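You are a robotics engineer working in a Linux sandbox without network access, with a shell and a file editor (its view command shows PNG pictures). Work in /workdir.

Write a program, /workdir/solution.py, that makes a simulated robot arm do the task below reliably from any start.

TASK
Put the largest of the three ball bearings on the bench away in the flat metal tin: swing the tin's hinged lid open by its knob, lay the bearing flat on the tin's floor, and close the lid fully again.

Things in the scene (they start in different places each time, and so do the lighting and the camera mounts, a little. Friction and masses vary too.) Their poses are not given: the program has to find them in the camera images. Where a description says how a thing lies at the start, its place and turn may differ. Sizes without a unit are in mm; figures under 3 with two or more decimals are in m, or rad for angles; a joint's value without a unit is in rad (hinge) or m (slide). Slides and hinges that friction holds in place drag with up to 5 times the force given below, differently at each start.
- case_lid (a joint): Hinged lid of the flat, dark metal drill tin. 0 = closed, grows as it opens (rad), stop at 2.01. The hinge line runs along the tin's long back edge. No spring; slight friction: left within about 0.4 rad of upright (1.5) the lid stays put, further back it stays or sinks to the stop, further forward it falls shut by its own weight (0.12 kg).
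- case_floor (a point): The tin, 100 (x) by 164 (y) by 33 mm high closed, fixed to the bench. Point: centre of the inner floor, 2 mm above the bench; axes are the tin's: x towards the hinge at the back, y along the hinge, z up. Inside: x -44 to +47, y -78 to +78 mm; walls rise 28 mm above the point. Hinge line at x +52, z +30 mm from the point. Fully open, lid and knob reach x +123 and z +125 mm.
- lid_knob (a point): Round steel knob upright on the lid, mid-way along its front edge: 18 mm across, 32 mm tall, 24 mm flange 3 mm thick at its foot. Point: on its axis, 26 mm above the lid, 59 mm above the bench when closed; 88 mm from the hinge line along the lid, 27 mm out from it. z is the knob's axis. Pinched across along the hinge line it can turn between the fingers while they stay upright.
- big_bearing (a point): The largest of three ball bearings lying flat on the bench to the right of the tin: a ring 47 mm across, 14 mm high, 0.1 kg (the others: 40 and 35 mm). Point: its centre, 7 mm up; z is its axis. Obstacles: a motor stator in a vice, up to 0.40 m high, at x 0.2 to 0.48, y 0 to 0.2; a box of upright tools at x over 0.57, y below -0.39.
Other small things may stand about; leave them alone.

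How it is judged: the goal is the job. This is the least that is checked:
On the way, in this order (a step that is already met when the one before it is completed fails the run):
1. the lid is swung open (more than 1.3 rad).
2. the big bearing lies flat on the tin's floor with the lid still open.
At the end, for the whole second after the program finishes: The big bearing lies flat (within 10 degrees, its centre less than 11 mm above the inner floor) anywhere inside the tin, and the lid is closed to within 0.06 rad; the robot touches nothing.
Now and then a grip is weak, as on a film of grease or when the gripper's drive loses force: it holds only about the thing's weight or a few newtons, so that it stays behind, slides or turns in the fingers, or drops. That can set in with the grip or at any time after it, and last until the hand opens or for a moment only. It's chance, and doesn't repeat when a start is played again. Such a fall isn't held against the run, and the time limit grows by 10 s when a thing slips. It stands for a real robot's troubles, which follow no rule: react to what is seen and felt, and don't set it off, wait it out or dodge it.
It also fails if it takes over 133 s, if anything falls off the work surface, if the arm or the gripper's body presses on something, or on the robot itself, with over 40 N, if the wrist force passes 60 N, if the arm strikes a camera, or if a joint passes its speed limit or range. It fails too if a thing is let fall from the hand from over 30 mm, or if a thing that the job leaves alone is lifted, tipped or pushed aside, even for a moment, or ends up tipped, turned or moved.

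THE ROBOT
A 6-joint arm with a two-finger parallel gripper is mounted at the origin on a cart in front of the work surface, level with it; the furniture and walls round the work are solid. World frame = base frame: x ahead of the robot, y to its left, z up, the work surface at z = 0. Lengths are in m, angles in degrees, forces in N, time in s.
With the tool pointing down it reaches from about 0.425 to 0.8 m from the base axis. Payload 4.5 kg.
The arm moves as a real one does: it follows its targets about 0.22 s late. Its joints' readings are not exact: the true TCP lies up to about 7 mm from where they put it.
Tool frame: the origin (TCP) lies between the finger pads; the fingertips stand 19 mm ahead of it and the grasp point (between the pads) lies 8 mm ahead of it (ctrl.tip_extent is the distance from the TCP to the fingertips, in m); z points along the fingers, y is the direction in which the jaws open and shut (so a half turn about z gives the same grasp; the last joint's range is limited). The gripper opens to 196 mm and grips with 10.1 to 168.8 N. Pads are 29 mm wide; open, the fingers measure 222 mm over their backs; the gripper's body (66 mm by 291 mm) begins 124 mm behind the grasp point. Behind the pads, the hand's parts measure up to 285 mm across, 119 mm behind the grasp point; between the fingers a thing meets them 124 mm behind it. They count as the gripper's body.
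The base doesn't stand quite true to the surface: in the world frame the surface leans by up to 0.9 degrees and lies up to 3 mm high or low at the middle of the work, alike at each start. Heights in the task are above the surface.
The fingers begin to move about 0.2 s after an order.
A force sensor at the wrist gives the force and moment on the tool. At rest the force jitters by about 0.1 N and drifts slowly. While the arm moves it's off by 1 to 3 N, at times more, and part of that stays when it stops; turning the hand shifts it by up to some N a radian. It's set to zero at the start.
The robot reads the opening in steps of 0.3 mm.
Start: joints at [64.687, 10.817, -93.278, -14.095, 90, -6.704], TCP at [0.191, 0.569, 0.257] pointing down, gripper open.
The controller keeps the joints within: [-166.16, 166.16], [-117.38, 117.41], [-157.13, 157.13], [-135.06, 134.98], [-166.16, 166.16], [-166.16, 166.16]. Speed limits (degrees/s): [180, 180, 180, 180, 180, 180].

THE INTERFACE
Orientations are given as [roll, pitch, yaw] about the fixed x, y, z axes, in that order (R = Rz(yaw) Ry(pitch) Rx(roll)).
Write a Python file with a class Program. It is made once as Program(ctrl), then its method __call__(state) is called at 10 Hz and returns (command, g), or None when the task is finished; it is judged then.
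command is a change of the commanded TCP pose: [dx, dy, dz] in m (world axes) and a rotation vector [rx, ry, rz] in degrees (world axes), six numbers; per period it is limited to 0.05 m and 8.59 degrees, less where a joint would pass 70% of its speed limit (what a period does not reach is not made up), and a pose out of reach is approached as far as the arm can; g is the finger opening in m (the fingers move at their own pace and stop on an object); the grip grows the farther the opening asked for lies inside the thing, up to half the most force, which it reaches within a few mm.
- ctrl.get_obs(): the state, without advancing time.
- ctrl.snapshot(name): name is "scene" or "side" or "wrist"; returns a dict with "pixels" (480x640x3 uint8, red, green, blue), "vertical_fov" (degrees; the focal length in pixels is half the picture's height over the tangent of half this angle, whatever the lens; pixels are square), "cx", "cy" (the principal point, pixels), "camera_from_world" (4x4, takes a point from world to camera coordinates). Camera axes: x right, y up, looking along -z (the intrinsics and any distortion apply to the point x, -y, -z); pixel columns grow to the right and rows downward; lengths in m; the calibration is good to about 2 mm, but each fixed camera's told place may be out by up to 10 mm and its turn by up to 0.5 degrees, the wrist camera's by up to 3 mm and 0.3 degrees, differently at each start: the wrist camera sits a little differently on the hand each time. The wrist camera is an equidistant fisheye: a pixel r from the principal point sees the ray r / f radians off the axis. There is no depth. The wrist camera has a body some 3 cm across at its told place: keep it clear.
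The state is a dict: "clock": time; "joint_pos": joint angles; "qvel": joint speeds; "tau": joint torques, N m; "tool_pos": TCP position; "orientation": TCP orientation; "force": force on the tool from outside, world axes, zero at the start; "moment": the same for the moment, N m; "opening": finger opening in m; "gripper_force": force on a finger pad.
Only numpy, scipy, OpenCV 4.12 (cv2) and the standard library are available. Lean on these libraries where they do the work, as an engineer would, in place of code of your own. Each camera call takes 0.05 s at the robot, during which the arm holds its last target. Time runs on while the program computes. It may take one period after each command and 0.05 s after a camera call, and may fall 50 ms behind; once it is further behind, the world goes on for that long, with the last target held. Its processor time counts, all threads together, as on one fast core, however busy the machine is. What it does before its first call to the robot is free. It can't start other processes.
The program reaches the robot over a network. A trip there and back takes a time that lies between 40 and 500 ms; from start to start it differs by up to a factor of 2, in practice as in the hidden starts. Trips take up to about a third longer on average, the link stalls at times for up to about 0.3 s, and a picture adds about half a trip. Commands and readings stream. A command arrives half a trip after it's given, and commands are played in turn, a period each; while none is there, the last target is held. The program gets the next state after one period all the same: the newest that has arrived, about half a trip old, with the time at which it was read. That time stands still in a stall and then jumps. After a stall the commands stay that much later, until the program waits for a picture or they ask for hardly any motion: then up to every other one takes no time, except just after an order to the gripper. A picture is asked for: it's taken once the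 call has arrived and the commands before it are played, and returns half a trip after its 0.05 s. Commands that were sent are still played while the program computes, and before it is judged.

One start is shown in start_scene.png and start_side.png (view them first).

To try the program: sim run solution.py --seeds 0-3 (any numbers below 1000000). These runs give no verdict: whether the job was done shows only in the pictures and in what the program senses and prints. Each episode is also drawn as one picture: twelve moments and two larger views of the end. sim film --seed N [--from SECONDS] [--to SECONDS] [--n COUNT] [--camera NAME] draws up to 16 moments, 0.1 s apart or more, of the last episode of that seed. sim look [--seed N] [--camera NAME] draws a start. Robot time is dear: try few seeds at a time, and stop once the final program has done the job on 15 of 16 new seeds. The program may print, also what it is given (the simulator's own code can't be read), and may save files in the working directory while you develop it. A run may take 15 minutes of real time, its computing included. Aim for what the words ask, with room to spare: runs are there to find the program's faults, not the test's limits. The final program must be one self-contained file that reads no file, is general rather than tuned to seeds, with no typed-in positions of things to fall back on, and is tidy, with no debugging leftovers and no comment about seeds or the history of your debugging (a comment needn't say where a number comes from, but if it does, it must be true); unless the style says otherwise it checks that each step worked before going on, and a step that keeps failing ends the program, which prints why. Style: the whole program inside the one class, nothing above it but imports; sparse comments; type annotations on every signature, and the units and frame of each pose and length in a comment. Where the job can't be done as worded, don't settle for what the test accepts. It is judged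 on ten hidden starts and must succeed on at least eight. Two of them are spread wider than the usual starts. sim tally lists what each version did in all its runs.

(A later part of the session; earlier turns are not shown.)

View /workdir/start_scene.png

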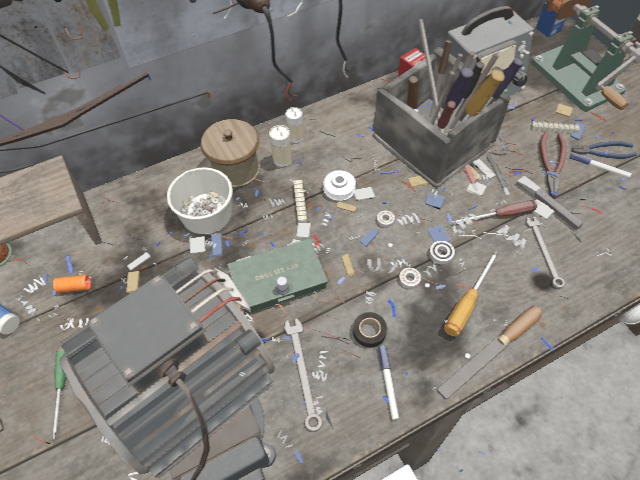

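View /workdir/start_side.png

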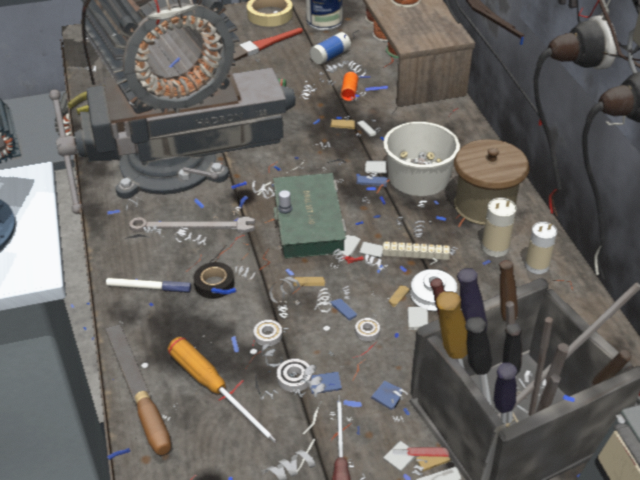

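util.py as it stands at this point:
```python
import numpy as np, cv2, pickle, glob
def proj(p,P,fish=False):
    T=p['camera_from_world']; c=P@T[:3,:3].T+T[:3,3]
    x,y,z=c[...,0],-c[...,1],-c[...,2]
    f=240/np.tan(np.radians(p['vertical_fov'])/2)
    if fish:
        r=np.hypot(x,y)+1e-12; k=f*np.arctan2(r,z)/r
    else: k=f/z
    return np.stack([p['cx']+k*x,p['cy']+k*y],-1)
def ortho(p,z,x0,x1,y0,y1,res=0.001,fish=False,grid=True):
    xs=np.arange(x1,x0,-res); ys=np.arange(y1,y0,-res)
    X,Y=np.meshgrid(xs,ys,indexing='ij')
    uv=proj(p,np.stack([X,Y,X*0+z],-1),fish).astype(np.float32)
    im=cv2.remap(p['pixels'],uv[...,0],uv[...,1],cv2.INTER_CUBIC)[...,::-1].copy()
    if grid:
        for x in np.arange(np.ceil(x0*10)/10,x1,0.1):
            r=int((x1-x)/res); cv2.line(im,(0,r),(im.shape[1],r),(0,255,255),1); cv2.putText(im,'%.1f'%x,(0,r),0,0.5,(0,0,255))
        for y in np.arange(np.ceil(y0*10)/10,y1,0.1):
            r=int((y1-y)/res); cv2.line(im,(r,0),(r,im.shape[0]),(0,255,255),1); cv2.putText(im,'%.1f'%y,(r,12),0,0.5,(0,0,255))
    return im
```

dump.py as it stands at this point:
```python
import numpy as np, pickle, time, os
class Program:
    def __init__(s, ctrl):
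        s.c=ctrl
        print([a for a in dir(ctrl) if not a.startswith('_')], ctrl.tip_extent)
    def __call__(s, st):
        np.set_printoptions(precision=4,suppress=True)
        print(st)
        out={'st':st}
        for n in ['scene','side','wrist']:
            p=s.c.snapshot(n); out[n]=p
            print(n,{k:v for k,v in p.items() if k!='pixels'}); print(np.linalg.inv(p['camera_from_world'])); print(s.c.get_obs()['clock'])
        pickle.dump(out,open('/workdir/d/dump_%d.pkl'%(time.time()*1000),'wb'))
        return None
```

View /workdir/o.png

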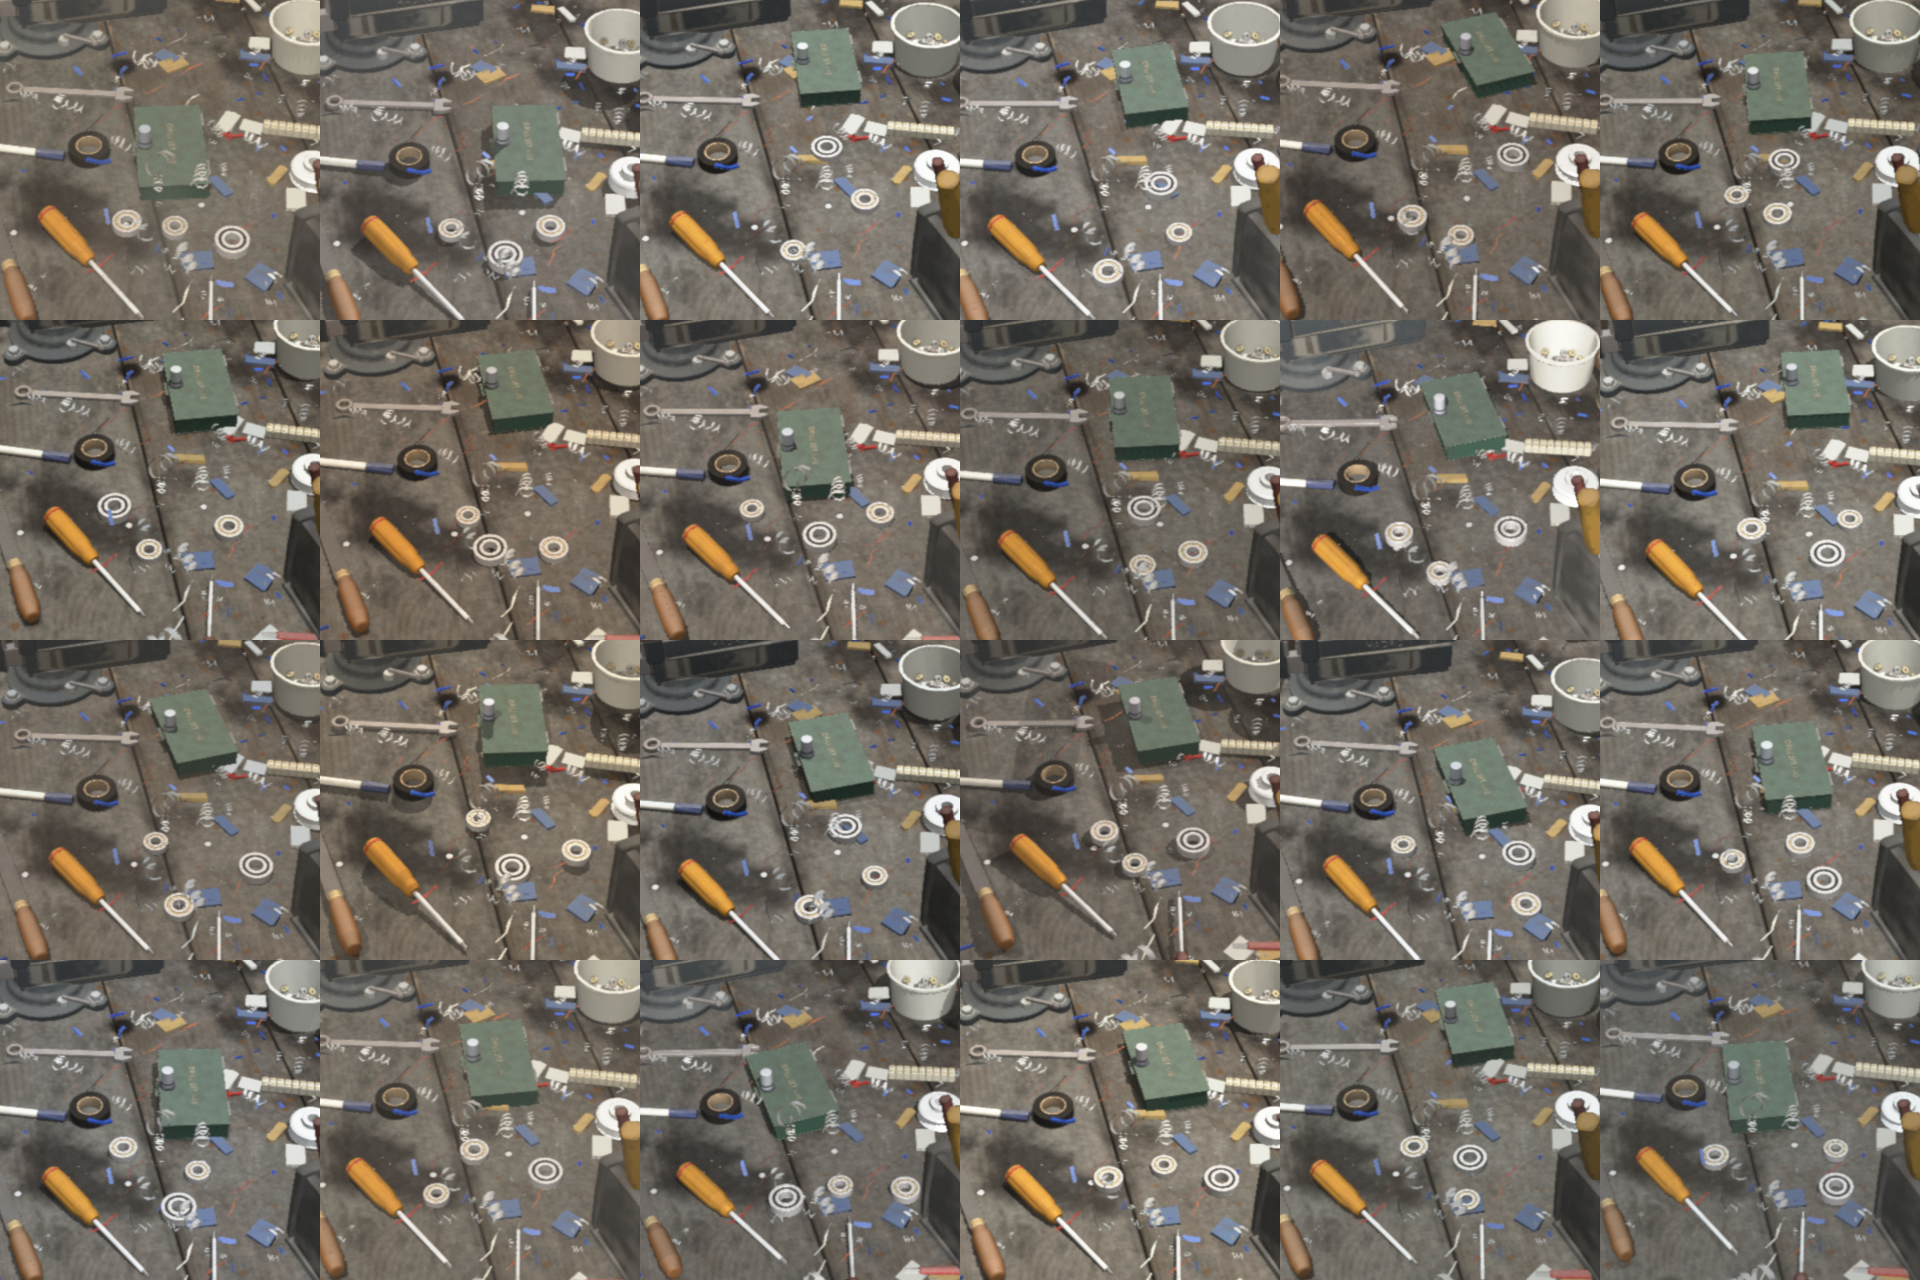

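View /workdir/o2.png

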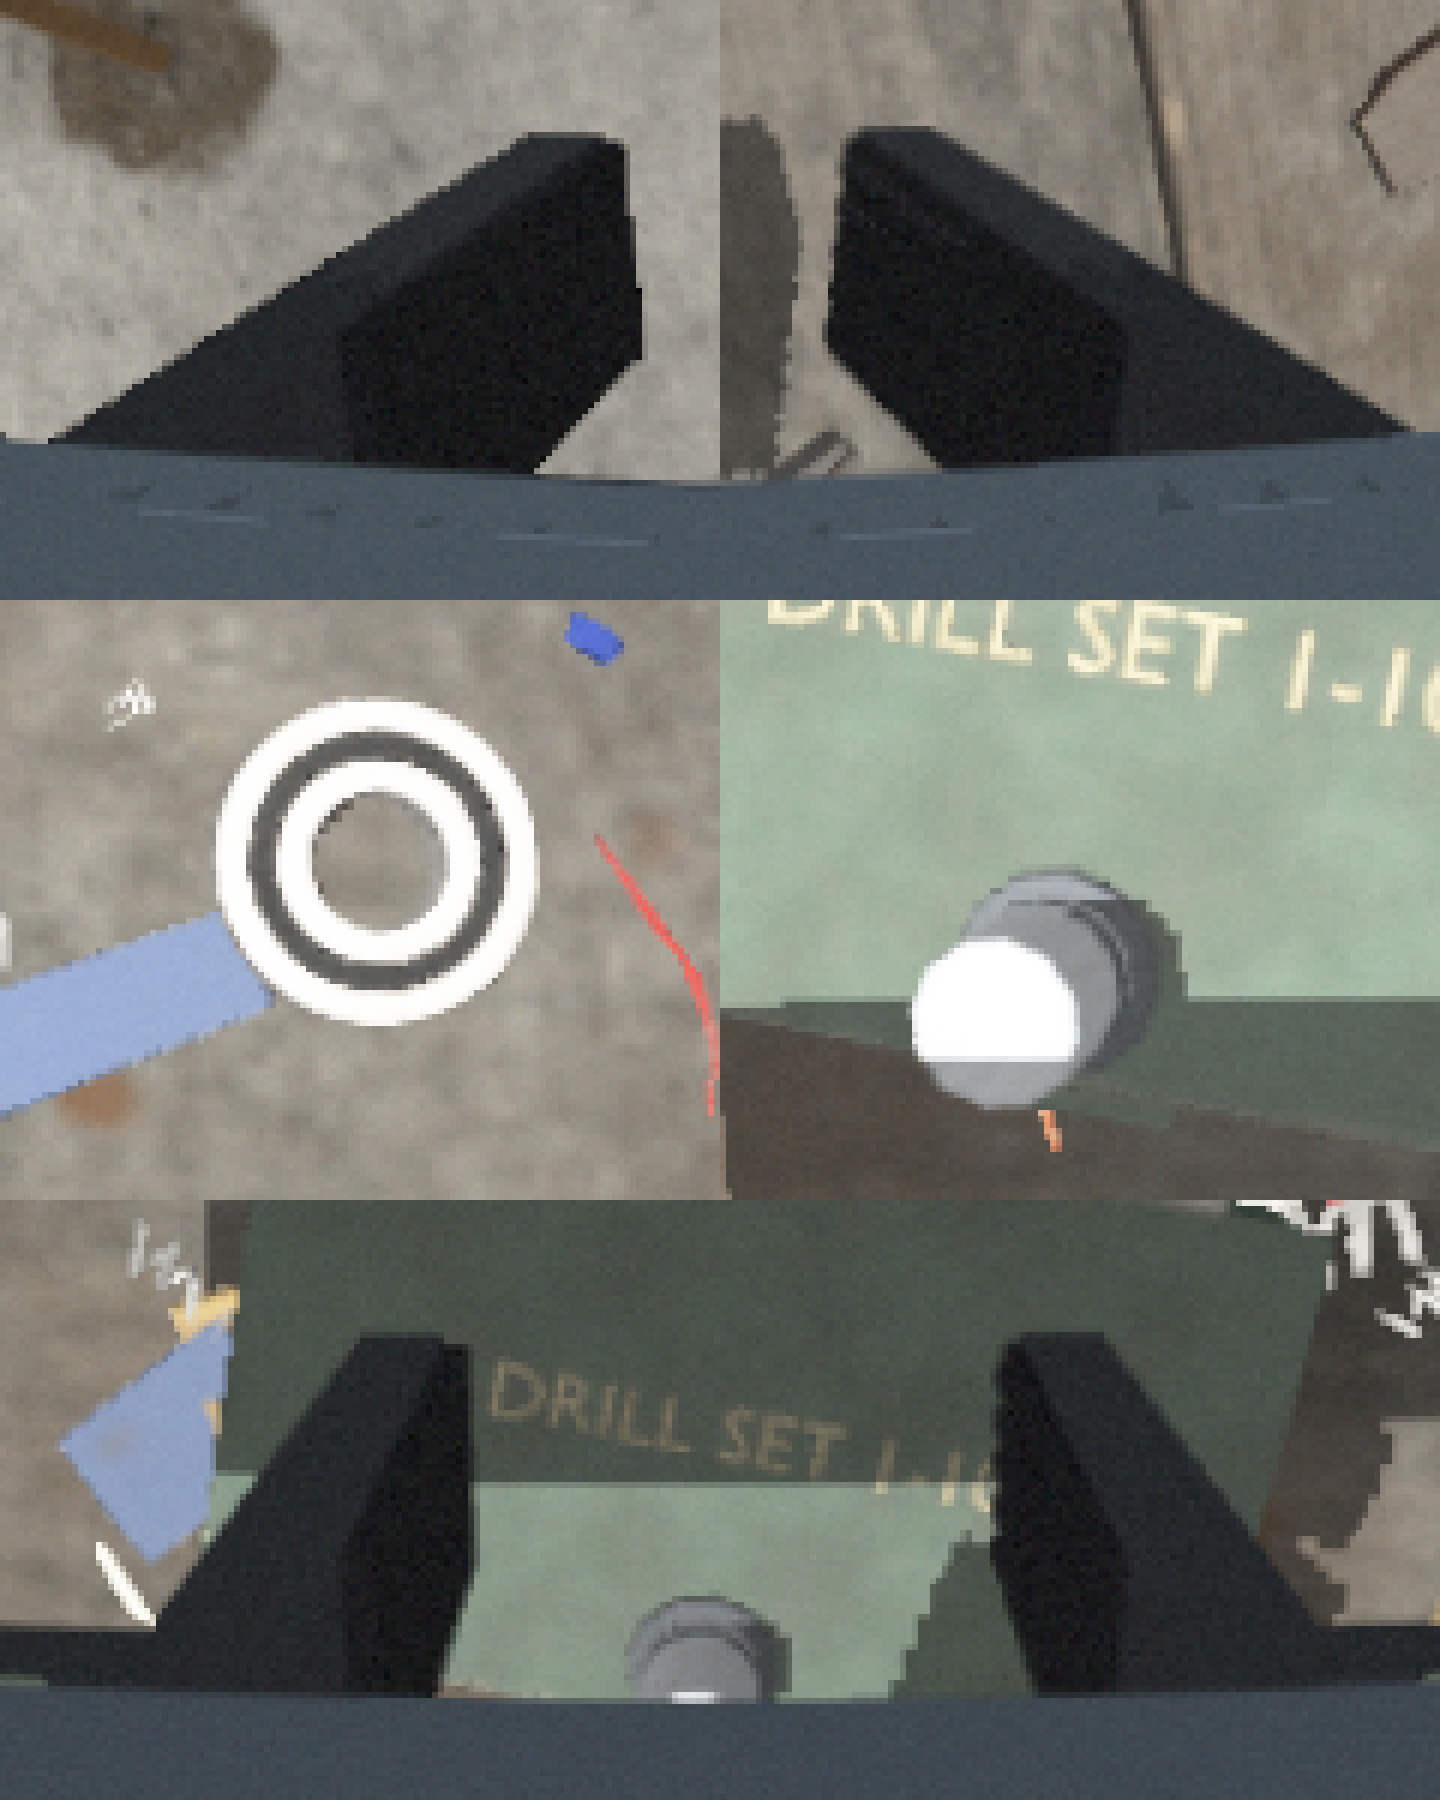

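```bash
cd /workdir; cat > b.py <<'E'
from util import *
from scipy.optimize import least_squares
from scipy.ndimage import map_coordinates
from scipy.spatial.transform import Rotation as Ro
np.set_printoptions(precision=4,suppress=True,linewidth=200)
log,pics=pickle.load(open(sorted(glob.glob('d/ex1*'))[0],'rb'))
W=[p for p in pics if p['name']=='wrist']
def tool(st):
    T=np.eye(4); T[:3,:3]=Ro.from_euler('xyz',st['orientation'],degrees=True).as_matrix(); T[:3,3]=st['tool_pos']; return T
for p in W[:10]: print(np.linalg.inv(p['camera_from_world']@tool(p['st']))[:3,3],Ro.from_matrix((p['camera_from_world']@tool(p['st']))[:3,:3]).as_euler('xyz',degrees=True))
def seg(a,b,n): return np.linspace(a,b,n)
def fingers(o):
    out=[]
    for s in (1,-1):
        h=o/2
        for a,b,n in [((-.012,h,.019),(.011,h,.019),10),((.0145,h+.004,.019),(.0145,h+.011,.019),6),((.0145,h+.013,.012),(.0145,h+.013,-.05),10),((-.0145,h,.015),(-.0145,h,-.015),8)]:
            out.append(seg(np.array(a)*[1,s,1],np.array(b)*[1,s,1],n))
    return out
ims=[]
D=[pickle.load(open(f,'rb')) for f in sorted(glob.glob('d/dump*'))]
for p,st in [(W[0],W[0]['st']),(W[6],W[6]['st']),(D[1]['wrist'],D[1]['st'])]:
    im=cv2.resize(p['pixels'][230:330,100:540,::-1],None,fx=4,fy=4,interpolation=cv2.INTER_CUBIC)
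    T=tool(st)
    for e in fingers(st['opening']):
        for u in proj(p,e@T[:3,:3].T+T[:3,3],True): cv2.circle(im,tuple(((u-[100,230]+.5)*4-.5).round().astype(int)),1,(0,0,255),-1)
    ims.append(im)
# greenness
gs=[]
for p in (W[4],W[5],W[9]):
    L=np.log(cv2.GaussianBlur(p['pixels'].astype(np.float32),(0,0),0.8)+8); L-=np.median(L[:240].reshape(-1,3),0)
    g=np.minimum(L[...,1]-L[...,0],L[...,1]-L[...,2]+0.15)
    gs.append(cv2.cvtColor(np.clip(g[:330,:586]*800+40,0,255).astype(np.uint8),cv2.COLOR_GRAY2BGR))
g=np.hstack(gs); g=np.pad(g,((0,0),(0,2),(0,0)))
cv2.imwrite('o.png',np.vstack(ims+[g]))
E
python3 b.py
```

View /workdir/o.png

```text
[ 0.0756  0.0008 -0.2257] [179.9747 -12.1302  90.0304]
[ 0.0756  0.0006 -0.2258] [179.9769 -12.1274  90.0187]
[ 0.0756  0.0006 -0.2257] [179.9775 -12.1272  90.0147]
[ 0.0757  0.0006 -0.2257] [179.9764 -12.1274  90.0274]
[ 0.0756  0.0008 -0.226 ] [179.9785 -12.1195  90.0312]
[ 0.0756  0.0009 -0.226 ] [179.9764 -12.1234  90.0321]
[ 0.0756  0.0008 -0.2257] [179.9748 -12.1293  90.0312]
[ 0.0757  0.0006 -0.2256] [179.9717 -12.1351  90.0271]
[ 0.0757  0.0008 -0.2261] [179.9848 -12.1177  90.0311]
[ 0.0756  0.0008 -0.2257] [179.9692 -12.1314  90.0273]
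```

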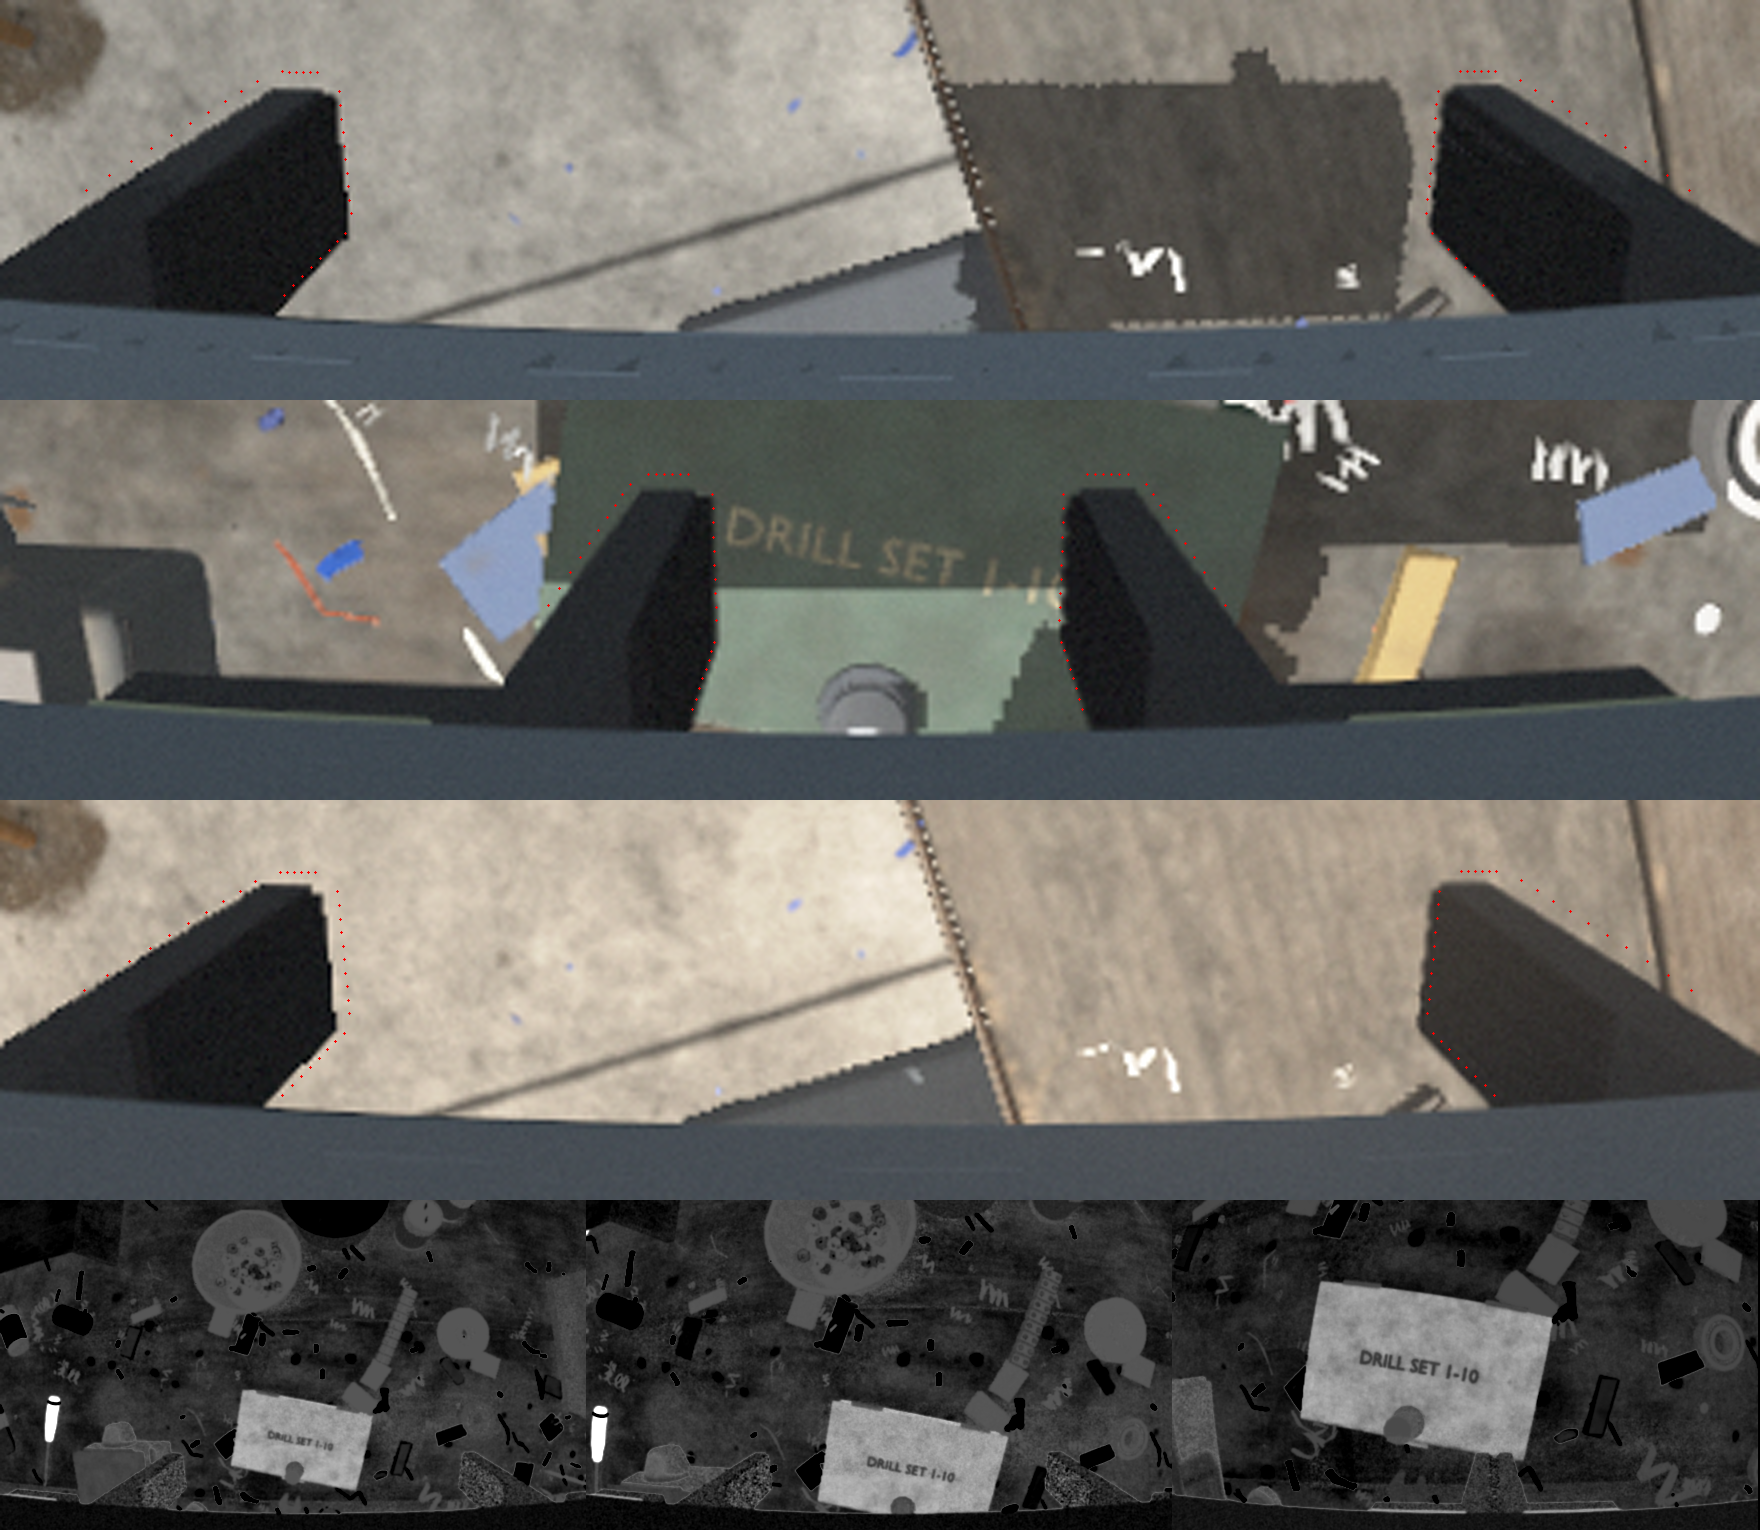

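```bash
cd /workdir; cat > solution.py <<'E'
import itertools
from typing import Any, Callable, Generator, Optional

import cv2
import numpy as np
from scipy.ndimage import map_coordinates
from scipy.optimize import least_squares
from scipy.spatial.transform import Rotation


class Program:
    """Opens the tin by its knob, lays the largest bearing in it and shuts it again.

    Lengths are in m, angles in rad, forces in N and times in s unless noted.
    World frame: the robot's base. Hand frame: the tool's axes at the grasp point.
    Tin frame: on the bench under the floor's centre, x towards the hinge, z up.
    A hand pose is the grasp point (world) and a Rotation (world from hand).
    """

    class Failure(Exception):
        """A step that cannot be completed."""

    Steps = Generator[np.ndarray, None, Any]  # yields one command a period

    PERIOD = 0.1
    TRIES = 4

    # Hand and arm, m, hand frame.
    GRASP_AHEAD = 0.008  # of the TCP
    TIP_AHEAD = 0.011
    FULLY_OPEN = 0.196
    FINGER_HALF_WIDTH = 0.0135
    FINGER_THICKNESS = 0.013
    BODY = ((-0.033, -0.146, -0.22), (0.033, 0.146, -0.119))
    WRIST_BEHIND = 0.31  # where the wrist link meets the tool's axis
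    WRIST_LENGTH = 0.24
    WRIST_RADIUS = 0.035
    ARM_OFFSET = 0.07  # of the wrist, left of the base axis

    # Obstacles as (low, high) corners, m, world frame.
    STATOR = ((0.2, 0.0, 0.0), (0.48, 0.2, 0.40))
    TOOL_BOX = ((0.57, -0.8, 0.0), (0.9, -0.39, 0.32))

    # Grasp points for the way round the stator and for viewing the bench, m, world frame.
    ENTRY = ((0.27, 0.55, 0.43), (0.55, 0.33, 0.45), (0.62, 0.05, 0.45), (0.56, -0.17, 0.38))
    OVERVIEW = (0.48, -0.24, 0.24)

    # The tin, m, tin frame, lid shut.
    BASE = ((-0.046, -0.080, 0.0), (0.049, 0.080, 0.030))
    LID = ((-0.049, -0.082, 0.026), (0.051, 0.082, 0.033))
    INSIDE = ((-0.044, -0.078), (0.047, 0.078))
    FLOOR = 0.002
    HINGE = (0.052, 0.0, 0.032)
    KNOB = (-0.036, 0.0, 0.059)
    KNOB_WIDTH = 0.018
    OPEN_ANGLE = 1.7
    STOP_ANGLE = 2.01

    # Bearings, m. Circles on the top face are (radius, +1 if brighter inside it else -1).
    BEARING_WIDTH = 0.047
    BEARING_HEIGHT = 0.014
    BIG_CIRCLES = ((0.0235, 1), (0.0188, -1), (0.0147, 1), (0.010, -1))
    SMALL_CIRCLES = (((0.020, 1), (0.0085, -1)), ((0.0175, 1), (0.0075, -1)))

    def __init__(self, ctrl: Any) -> None:
        self.ctrl = ctrl
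        self.state = ctrl.get_obs()
        self.point, self.turn = self._measured_pose()  # commanded hand pose
        self.opening = self.FULLY_OPEN  # commanded, m
        self.camera_fix = np.eye(4)  # true camera frame from told camera frame, m
        self.camera_from_hand = np.eye(4)  # m
        self.tin = np.zeros(4)  # x, y, z (m) and yaw (rad), world frame
        self.lid = 0.0  # rad
        self.neighbours: list[np.ndarray] = []  # small bearings' centres, m, world frame
        self.job = self._job()

    def __call__(self, state: dict) -> Optional[tuple[np.ndarray, float]]:
        self.state = state
        try:
            return next(self.job), self.opening
        except StopIteration:
            print("Done: the bearing is in the tin and the lid is shut.")
        except self.Failure as why:
            print(f"Giving up: {why}")
        return None

    # ---- The job

    def _job(self) -> Steps:
        self._calibrate_camera()
        yield from self._enter()
        yield from self._find_tin()
        yield from self._set_lid(self.OPEN_ANGLE)
        self.opening = self.FULLY_OPEN
        yield from self._travel(*self._lid_viewpoint())
        yield from self._look()
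        yield from self._travel(self._from_tin((-0.06, -0.03, 0.16)), self._hand(self.tin[3]))
        yield from self._look()
        yield from self._travel(np.array(self.OVERVIEW), self._hand(0))
        yield from self._look()

    def _enter(self) -> Steps:
        way = np.array([self.point, *self.ENTRY, self.OVERVIEW])
        for _ in range(3):  # cut the corners
            cut = np.stack([0.75 * way[:-1] + 0.25 * way[1:], 0.25 * way[:-1] + 0.75 * way[1:]], 1)
            way = np.vstack([way[0], cut.reshape(-1, 3), way[-1]])
        yield from self._follow(way, self._hand(0.0), 0.4)

    def _find_tin(self) -> Steps:
        view = yield from self._look()
        self.tin = self._spot_tin(view)
        self._fit_tin(view)

    def _lid_viewpoint(self) -> tuple[np.ndarray, Rotation]:
        return self._from_tin((-0.05, -0.11, 0.17)), self._hand(self.tin[3])

    def _set_lid(self, goal: float) -> Steps:
        pitch = self._knob_pitch()
        turn = self._hand(self.tin[3], pitch)
        back = turn.apply((0, 0, -0.045))
        self.opening = 0.05
        yield from self._travel(self._knob(self.lid) + back, turn)
        view = yield from self._look()
        self._fit_tin(view)
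        yield from self._move(self._knob(self.lid), turn, 0.06)
        self.opening = 0.024
        yield from self._settle()
        yield from self._look()
        for g in np.arange(0.021, 0.016, -0.0002):
            self.opening = g
            yield from self._wait(0.2)
            if self.state["gripper_force"] > 8:
                break
        yield from self._wait(1.0)
        arc = np.array([self._knob(a) for a in np.linspace(self.lid, goal, 40)])
        yield from self._follow(arc, turn, 0.04)
        yield from self._settle()
        yield from self._look()
        self.lid = goal
        self.opening = 0.05
        yield from self._wait(0.5)
        yield from self._move(self.point + back, turn, 0.1)
        yield from self._look()

    def _knob_pitch(self) -> float:
        return 0.3

    # ---- Frames

    def _hand(self, yaw: float, pitch: float = 0.0, roll: float = 0.0) -> Rotation:
        """Hand pointing down; pitch leans its top ahead and roll to the right, rad."""
        return Rotation.from_euler("ZYX", (yaw, pitch, np.pi + roll))

    def _measured_pose(self) -> tuple[np.ndarray, Rotation]:
        turn = Rotation.from_euler("xyz", self.state["orientation"], degrees=True)
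        return self.state["tool_pos"] + turn.apply((0, 0, self.GRASP_AHEAD)), turn

    def _from_tin(self, points: Any, tin: Optional[np.ndarray] = None) -> np.ndarray:
        """Tin frame to world frame, m."""
        tin = self.tin if tin is None else tin
        return Rotation.from_rotvec((0, 0, tin[3])).apply(points) + tin[:3]

    def _to_tin(self, points: np.ndarray) -> np.ndarray:
        """World frame to tin frame, m."""
        return Rotation.from_rotvec((0, 0, -self.tin[3])).apply(points - self.tin[:3])

    def _swung(self, points: Any, angle: float) -> np.ndarray:
        """Where points of the shut lid are at a lid angle; m, tin frame."""
        return Rotation.from_rotvec((0, angle, 0)).apply(np.subtract(points, self.HINGE)) + self.HINGE

    def _knob(self, angle: float) -> np.ndarray:
        """The knob's point at a lid angle; m, world frame."""
        return self._from_tin(self._swung(self.KNOB, angle))

    @staticmethod
    def _corners(box: Any) -> np.ndarray:
        return np.array(list(itertools.product(*zip(*box))))

    # ---- Motion

    def _command(self, point: np.ndarray, turn: Rotation) -> np.ndarray:
        """The command that changes the commanded hand pose to the given one."""
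        tcp = (0, 0, -self.GRASP_AHEAD)
        shift = point + turn.apply(tcp) - self.point - self.turn.apply(tcp)
        twist = (turn * self.turn.inv()).as_rotvec(degrees=True)
        self.point, self.turn = np.array(point), turn
        return np.r_[shift, twist]

    def _wait(self, seconds: float) -> Steps:
        for _ in range(round(seconds / self.PERIOD)):
            yield np.zeros(6)

    def _settle(self) -> Steps:
        for _ in range(20):
            near = np.linalg.norm(self._measured_pose()[0] - self.point) < 0.0012
            if near and np.abs(self.state["qvel"]).max() < 1.0:
                return
            yield np.zeros(6)

    def _follow(self, way: np.ndarray, turn: Rotation, speed: float) -> Steps:
        """Runs along a polyline (m, world frame) at a mean speed (m/s), turning evenly."""
        first = self.turn
        twist = (turn * first.inv()).as_rotvec()
        along = np.r_[0, np.cumsum(np.linalg.norm(np.diff(way, axis=0), axis=1) + 1e-9)]
        seconds = max(along[-1] / speed, np.linalg.norm(twist) / 0.8, np.sqrt(along[-1] / 0.15))
        count = int(seconds / self.PERIOD) + 1
        for step in range(1, count + 1):
            share = (1 - np.cos(np.pi * step / count)) / 2
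            point = np.array([np.interp(share * along[-1], along, axis) for axis in way.T])
            yield self._command(point, Rotation.from_rotvec(share * twist) * first)

    def _move(self, point: np.ndarray, turn: Rotation, speed: float) -> Steps:
        yield from self._follow(np.array([self.point, point]), turn, speed)

    def _travel(self, point: np.ndarray, turn: Rotation) -> Steps:
        yield from self._move(point, turn, 0.2)

    # ---- Camera

    def _look(self) -> Steps:
        yield from self._wait(0.4)
        return self._picture()

    def _picture(self) -> dict:
        """A wrist picture with its corrected pose and a mask of what the hand leaves in sight."""
        view = dict(self.ctrl.snapshot("wrist"))
        view["pose"] = self.camera_fix @ view["camera_from_world"]
        view["focal"] = view["pixels"].shape[0] / 2 / np.tan(np.radians(view["vertical_fov"]) / 2)
        view["log"] = np.log(view["pixels"].astype(np.float32) + 8)
        view["clear"] = self._unhidden(view, self.ctrl.get_obs()["opening"])
        return view

    def _project(self, view: dict, points: np.ndarray, pose: Optional[np.ndarray] = None) -> np.ndarray:
        """Fisheye pixels of points (m; world frame, or the frame that pose takes to the camera)."""
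        pose = view["pose"] if pose is None else pose
        x, y, z = np.moveaxis(points @ pose[:3, :3].T + pose[:3, 3], -1, 0)
        off_axis = np.hypot(x, y) + 1e-12
        scale = view["focal"] * np.arctan2(off_axis, -z) / off_axis
        return np.stack([view["cx"] + scale * x, view["cy"] - scale * y], -1)

    def _unhidden(self, view: dict, opening: float) -> np.ndarray:
        height, width = view["pixels"].shape[:2]
        hidden = np.zeros((height, width), np.uint8)
        half = self.FINGER_HALF_WIDTH
        for side in (1, -1):
            finger = ((-half, side * opening / 2, -0.12),
                      (half, side * (opening / 2 + self.FINGER_THICKNESS), self.TIP_AHEAD))
            pixels = self._project(view, self._corners(finger), self.camera_from_hand)
            cv2.fillConvexPoly(hidden, cv2.convexHull(pixels.astype(np.int32)), 1)
        rail = np.linspace((0.015, 0.15, -0.112), (0.015, -0.15, -0.112), 15)
        edge = self._project(view, rail, self.camera_from_hand)
        edge = edge[np.argsort(edge[:, 0])]
        hidden[np.arange(height)[:, None] > np.interp(np.arange(width), *edge.T)] = 1
        return (cv2.dilate(hidden, np.ones((7, 7), np.uint8)) == 0).astype(np.float32)

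    def _rectify(self, view: dict, image: np.ndarray, corner: Any, shape: tuple[int, int], cell: float) -> np.ndarray:
        """Resamples a level plane; rows run along world x and columns along y from corner (m)."""
        rows, columns = np.indices(shape, dtype=np.float32)
        points = np.stack([rows * cell, columns * cell, 0 * rows], -1) + np.float32(corner)
        pixels = self._project(view, points, view["pose"].astype(np.float32)).astype(np.float32)
        return cv2.remap(image, pixels, None, cv2.INTER_LINEAR)

    def _fit_edges(self, image: np.ndarray, clear: np.ndarray, model: Callable, start: np.ndarray,
                   spread: Any, reaches: tuple[int, ...], contrast: float) -> tuple[np.ndarray, float]:
        """Fits a model's edges to steps in an image.

        model(values) gives pairs of pixels along edges, with the brighter side on the
        picture's right when going from the first to the second. spread is how far each value
        may be trusted to lie from start. Returns the values and the share of edges matched.
        """
        values, matched = np.array(start, float), 0.0
        for reach in reaches:
            pairs = model(values)
            tangent = pairs[:, 1] - pairs[:, 0]
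            tangent /= np.linalg.norm(tangent, axis=1, keepdims=True) + 1e-12
            normal = tangent[:, ::-1] * (-1, 1)
            offsets = np.arange(-reach - 1, reach + 1.1, 0.5)
            probes = (pairs[:, None, None, 0] + offsets[:, None, None] * normal[:, None, None]
                      + np.arange(-1, 2)[:, None] * tangent[:, None, None])
            profile = map_coordinates(image, (probes[..., 1], probes[..., 0]), order=1).mean(-1)
            seen = map_coordinates(clear, pairs[:, 0, ::-1].T, order=0) > 0
            rise = profile[:, 4:] - profile[:, :-4]
            peak = np.argmax(rise * (1 - 0.3 * (offsets[2:-2] / reach) ** 2), axis=1)
            height = rise[np.arange(len(rise)), peak]
            weight = np.maximum(rise - height[:, None] / 2, 0) * (np.abs(np.arange(rise.shape[1]) - peak[:, None]) <= 3)
            good = seen & (height > contrast)
            if good.sum() < 2 * len(values) + 4:
                return values, 0.0
            shift = weight[good] @ offsets[2:-2] / weight[good].sum(1)
            found = pairs[good, 0] + shift[:, None] * normal[good]

            def misfit(trial: np.ndarray) -> np.ndarray:
                across = np.sum((model(trial)[good, 0] - found) * normal[good], axis=1)
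                return np.r_[across, 0.5 * (trial - start) / spread]

            fit = least_squares(misfit, values, loss="cauchy", f_scale=max(0.5, reach / 5),
                                x_scale=spread, max_nfev=8)
            values = fit.x
            matched = np.sum(np.abs(fit.fun[:good.sum()]) < 1.2) / seen.sum()
        return values, matched

    def _calibrate_camera(self) -> None:
        """Corrects the wrist camera's told mount from where it sees the open fingers."""
        view = self._picture()
        point, turn = self._measured_pose()
        hand = np.eye(4)
        hand[:3, :3], hand[:3, 3] = turn.as_matrix(), point
        told = view["camera_from_world"] @ hand
        half, tip = self.FINGER_HALF_WIDTH, self.TIP_AHEAD
        inner = self.state["opening"] / 2
        outer = inner + self.FINGER_THICKNESS
        outline = np.array([(half, outer, -0.07), (half, outer, tip), (half, inner, tip),
                            (-half, inner, tip), (-half, inner, -0.025)])
        edges = np.vstack([self._edge_pairs(outline, 10), self._edge_pairs(outline[::-1] * (1, -1, 1), 10)])

        def fix(values: np.ndarray) -> np.ndarray:
            pose = np.eye(4)
            pose[:3, :3], pose[:3, 3] = Rotation.from_rotvec(values[3:]).as_matrix(), values[:3]
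            return pose

        def model(values: np.ndarray) -> np.ndarray:
            return self._project(view, edges, fix(values) @ told)

        grey = view["pixels"].mean(-1, dtype=np.float32)
        values, matched = self._fit_edges(grey, np.ones_like(grey), model, np.zeros(6),
                                          [0.002] * 3 + [0.002] * 3, (9, 4, 2), 10.0)
        print("cal", values, matched)
        if matched > 0.6:
            self.camera_fix = fix(values)
        self.camera_from_hand = self.camera_fix @ told

    @staticmethod
    def _edge_pairs(outline: np.ndarray, count: int) -> np.ndarray:
        """count pairs of close points on each leg of a polyline, clear of its corners."""
        shares = np.linspace(0.15, 0.85, count)[:, None] + (0, 0.01)
        legs = np.diff(outline, axis=0)
        pairs = outline[:-1, None, None] + shares[..., None] * legs[:, None, None]
        return pairs.reshape(-1, 2, outline.shape[1])

    # ---- Seeing the tin

    def _greenness(self, view: dict) -> np.ndarray:
        """About 0.15 on the tin's paint and 0 on the bench, in light or shadow."""
        balanced = view["log"] - np.median(view["log"][:240:4, ::4], axis=(0, 1))
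        red, green, blue = np.moveaxis(balanced, -1, 0)
        return np.clip(np.minimum(green - red, green - blue + 0.15), 0.03, 0.2)

    def _spot_tin(self, view: dict) -> np.ndarray:
        """Rough pose of the shut tin: x, y, z (m) and yaw (rad), world frame."""
        corner, cell = (0.35, -0.48, self.LID[1][2]), 0.002
        green = cv2.GaussianBlur(self._greenness(view), (0, 0), 1.5) * view["clear"]
        mask = np.uint8(self._rectify(view, green, corner, (200, 300), cell) > 0.095)
        mask = cv2.morphologyEx(mask, cv2.MORPH_OPEN, np.ones((5, 5), np.uint8))
        outlines = cv2.findContours(mask, cv2.RETR_EXTERNAL, cv2.CHAIN_APPROX_SIMPLE)[0]
        outline = max(outlines, key=cv2.contourArea, default=None)
        if outline is None or cv2.contourArea(outline) * cell ** 2 < 0.008:
            raise self.Failure("the tin is not in sight")
        box = cv2.boxPoints(cv2.minAreaRect(outline))[:, ::-1] * cell + corner[:2]
        short = min(box[1] - box[0], box[2] - box[1], key=np.linalg.norm)
        return np.r_[box.mean(0), 0.0, np.arctan(short[1] / short[0])]

    def _tin_corners(self, tin: np.ndarray, angle: float) -> np.ndarray:
        """Eight corners of the tin's base, then eight of its lid; m, world frame."""
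        return self._from_tin(np.vstack([self._corners(self.BASE), self._swung(self._corners(self.LID), angle)]), tin)

    def _fit_tin(self, view: dict) -> None:
        pixels = np.float32(self._project(view, self._tin_corners(self.tin, 0.0)))
        ring = cv2.convexHull(pixels, clockwise=False, returnPoints=False).ravel()
        edges = self._edge_pairs(self._tin_corners(np.zeros(4), 0.0)[np.r_[ring, ring[0]]], 24)
        long = np.linalg.norm(edges[:, 1] - edges[:, 0], axis=1) > 0.0005

        def model(values: np.ndarray) -> np.ndarray:
            return self._project(view, self._from_tin(edges[long].reshape(-1, 3), values)).reshape(-1, 2, 2)

        self.tin, matched = self._fit_edges(self._greenness(view), view["clear"], model, self.tin,
                                            (0.01, 0.01, 0.005, 0.1), (12, 5, 3), 0.04)
        print("tin", self.tin, matched)
E
cat > mkdbg.py <<'E'
import sys
extra=open(sys.argv[1]).read() if len(sys.argv)>1 else ''
src=open('solution.py').read().replace('class Program:','class Base:')
open('dbg.py','w').write(src+'''
import pickle,time,sys
np.set_printoptions(precision=4,suppress=True,linewidth=200)
class Program(Base):
    def __init__(s,ctrl):
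        s.log=[]; s.pics=[]; s.name='/workdir/d/run_%d.pkl'%(time.time()*1e6); print(s.name)
        Base.__init__(s,ctrl)
    def _picture(s):
        v=Base._picture(s)
        s.pics.append({**{k:v[k] for k in ('pixels','vertical_fov','cx','cy','camera_from_world','pose')},'st':s.ctrl.get_obs(),'tin':s.tin.copy(),'lid':s.lid})
        with open(s.name,'ab') as f: pickle.dump(('pic',s.pics[-1]),f)
        return v
    def __call__(s,st):
        r=Base.__call__(s,st)
        names=[];g=s.job
        while g is not None and hasattr(g,'gi_yieldfrom'): names.append(g.__name__); g=g.gi_yieldfrom
        with open(s.name,'ab') as f: pickle.dump(('log',dict(st,cmd=s.point.copy(),g=s.opening,ph='/'.join(names[1:]))),f)
        return r
'''+extra)
E
cat >> util.py <<'E'
np.set_printoptions(precision=4,suppress=True,linewidth=200)
def load(f):
    log=[];pics=[]
    with open(f,'rb') as h:
        while True:
            try: k,v=pickle.load(h)
            except EOFError: break
            (log if k=='log' else pics).append(v)
    return log,pics
class Fake:
    def __init__(s,p): s.p=p
    def get_obs(s): return s.p['st']
    def snapshot(s,n): return s.p
def runs(): return sorted(glob.glob('/workdir/d/run_*'))
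def montage(ims,n,name='o.png'):
    ims=list(ims)
    while len(ims)%n: ims.append(ims[0]*0)
    cv2.imwrite(name,np.vstack([np.hstack(ims[i:i+n]) for i in range(0,len(ims),n)]))
E
cat > t.py <<'E'
from util import *
from solution import Program
import time
log,pics=pickle.load(open(sorted(glob.glob('d/ex1*'))[0],'rb'))
W=[p for p in pics if p['name']=='wrist']
D=[pickle.load(open(f,'rb')) for f in sorted(glob.glob('d/dump*'))]
for d in D:
    P=Program(Fake(dict(d['wrist'],st=d['st']))); P._calibrate_camera()
c=Fake(W[0]); P=Program(c); P._calibrate_camera()
ims=[]
for i in (3,4,5,7,8,9):
    c.p=W[i]; t=time.time(); v=P._picture(); P.tin=P._spot_tin(v); print(P.tin); P._fit_tin(v); print(time.time()-t)
    im=(v['pixels'][...,::-1]*(0.5+0.5*v['clear'][...,None])).astype(np.uint8)
    for u in P._project(v,np.vstack([P._tin_corners(P.tin,0),P._knob(0)+[0,0,.006]])): cv2.circle(im,tuple(u.round().astype(int)),1,(0,0,255),-1)
    ims.append(im[:340])
montage(ims,3)
E
python3 t.py
```

View /workdir/o.png

```text
cal [ 0.0001 -0.0002  0.0011 -0.0068 -0.0002  0.0022] 1.0
cal [-0.0023 -0.0009  0.0009 -0.0016  0.0001  0.0009] 0.9875
cal [ 0.     -0.0005  0.0013 -0.0056 -0.0002  0.0023] 1.0
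[ 0.5388 -0.1229  0.     -0.2054]
tin [ 0.536  -0.1226 -0.0087 -0.2013] 0.8645833333333334
0.02371501922607422
[ 0.5386 -0.123   0.     -0.2075]
tin [ 0.5347 -0.1222 -0.009  -0.2011] 0.8541666666666666
0.021062850952148438
[ 0.5391 -0.1226  0.     -0.1974]
tin [ 0.534  -0.1222 -0.0073 -0.2073] 0.7291666666666666
0.02167367935180664
[ 0.5358 -0.1268  0.     -0.1974]
tin [ 0.5353 -0.1206 -0.0079 -0.1996] 0.8645833333333334
0.021575450897216797
[ 0.5355 -0.1287  0.     -0.1974]
tin [ 0.5351 -0.1202 -0.0076 -0.2   ] 0.8020833333333334
0.021564483642578125
[ 0.5354 -0.1232  0.     -0.203 ]
tin [ 0.534  -0.122  -0.0067 -0.2053] 0.7956989247311828
0.023645877838134766
```

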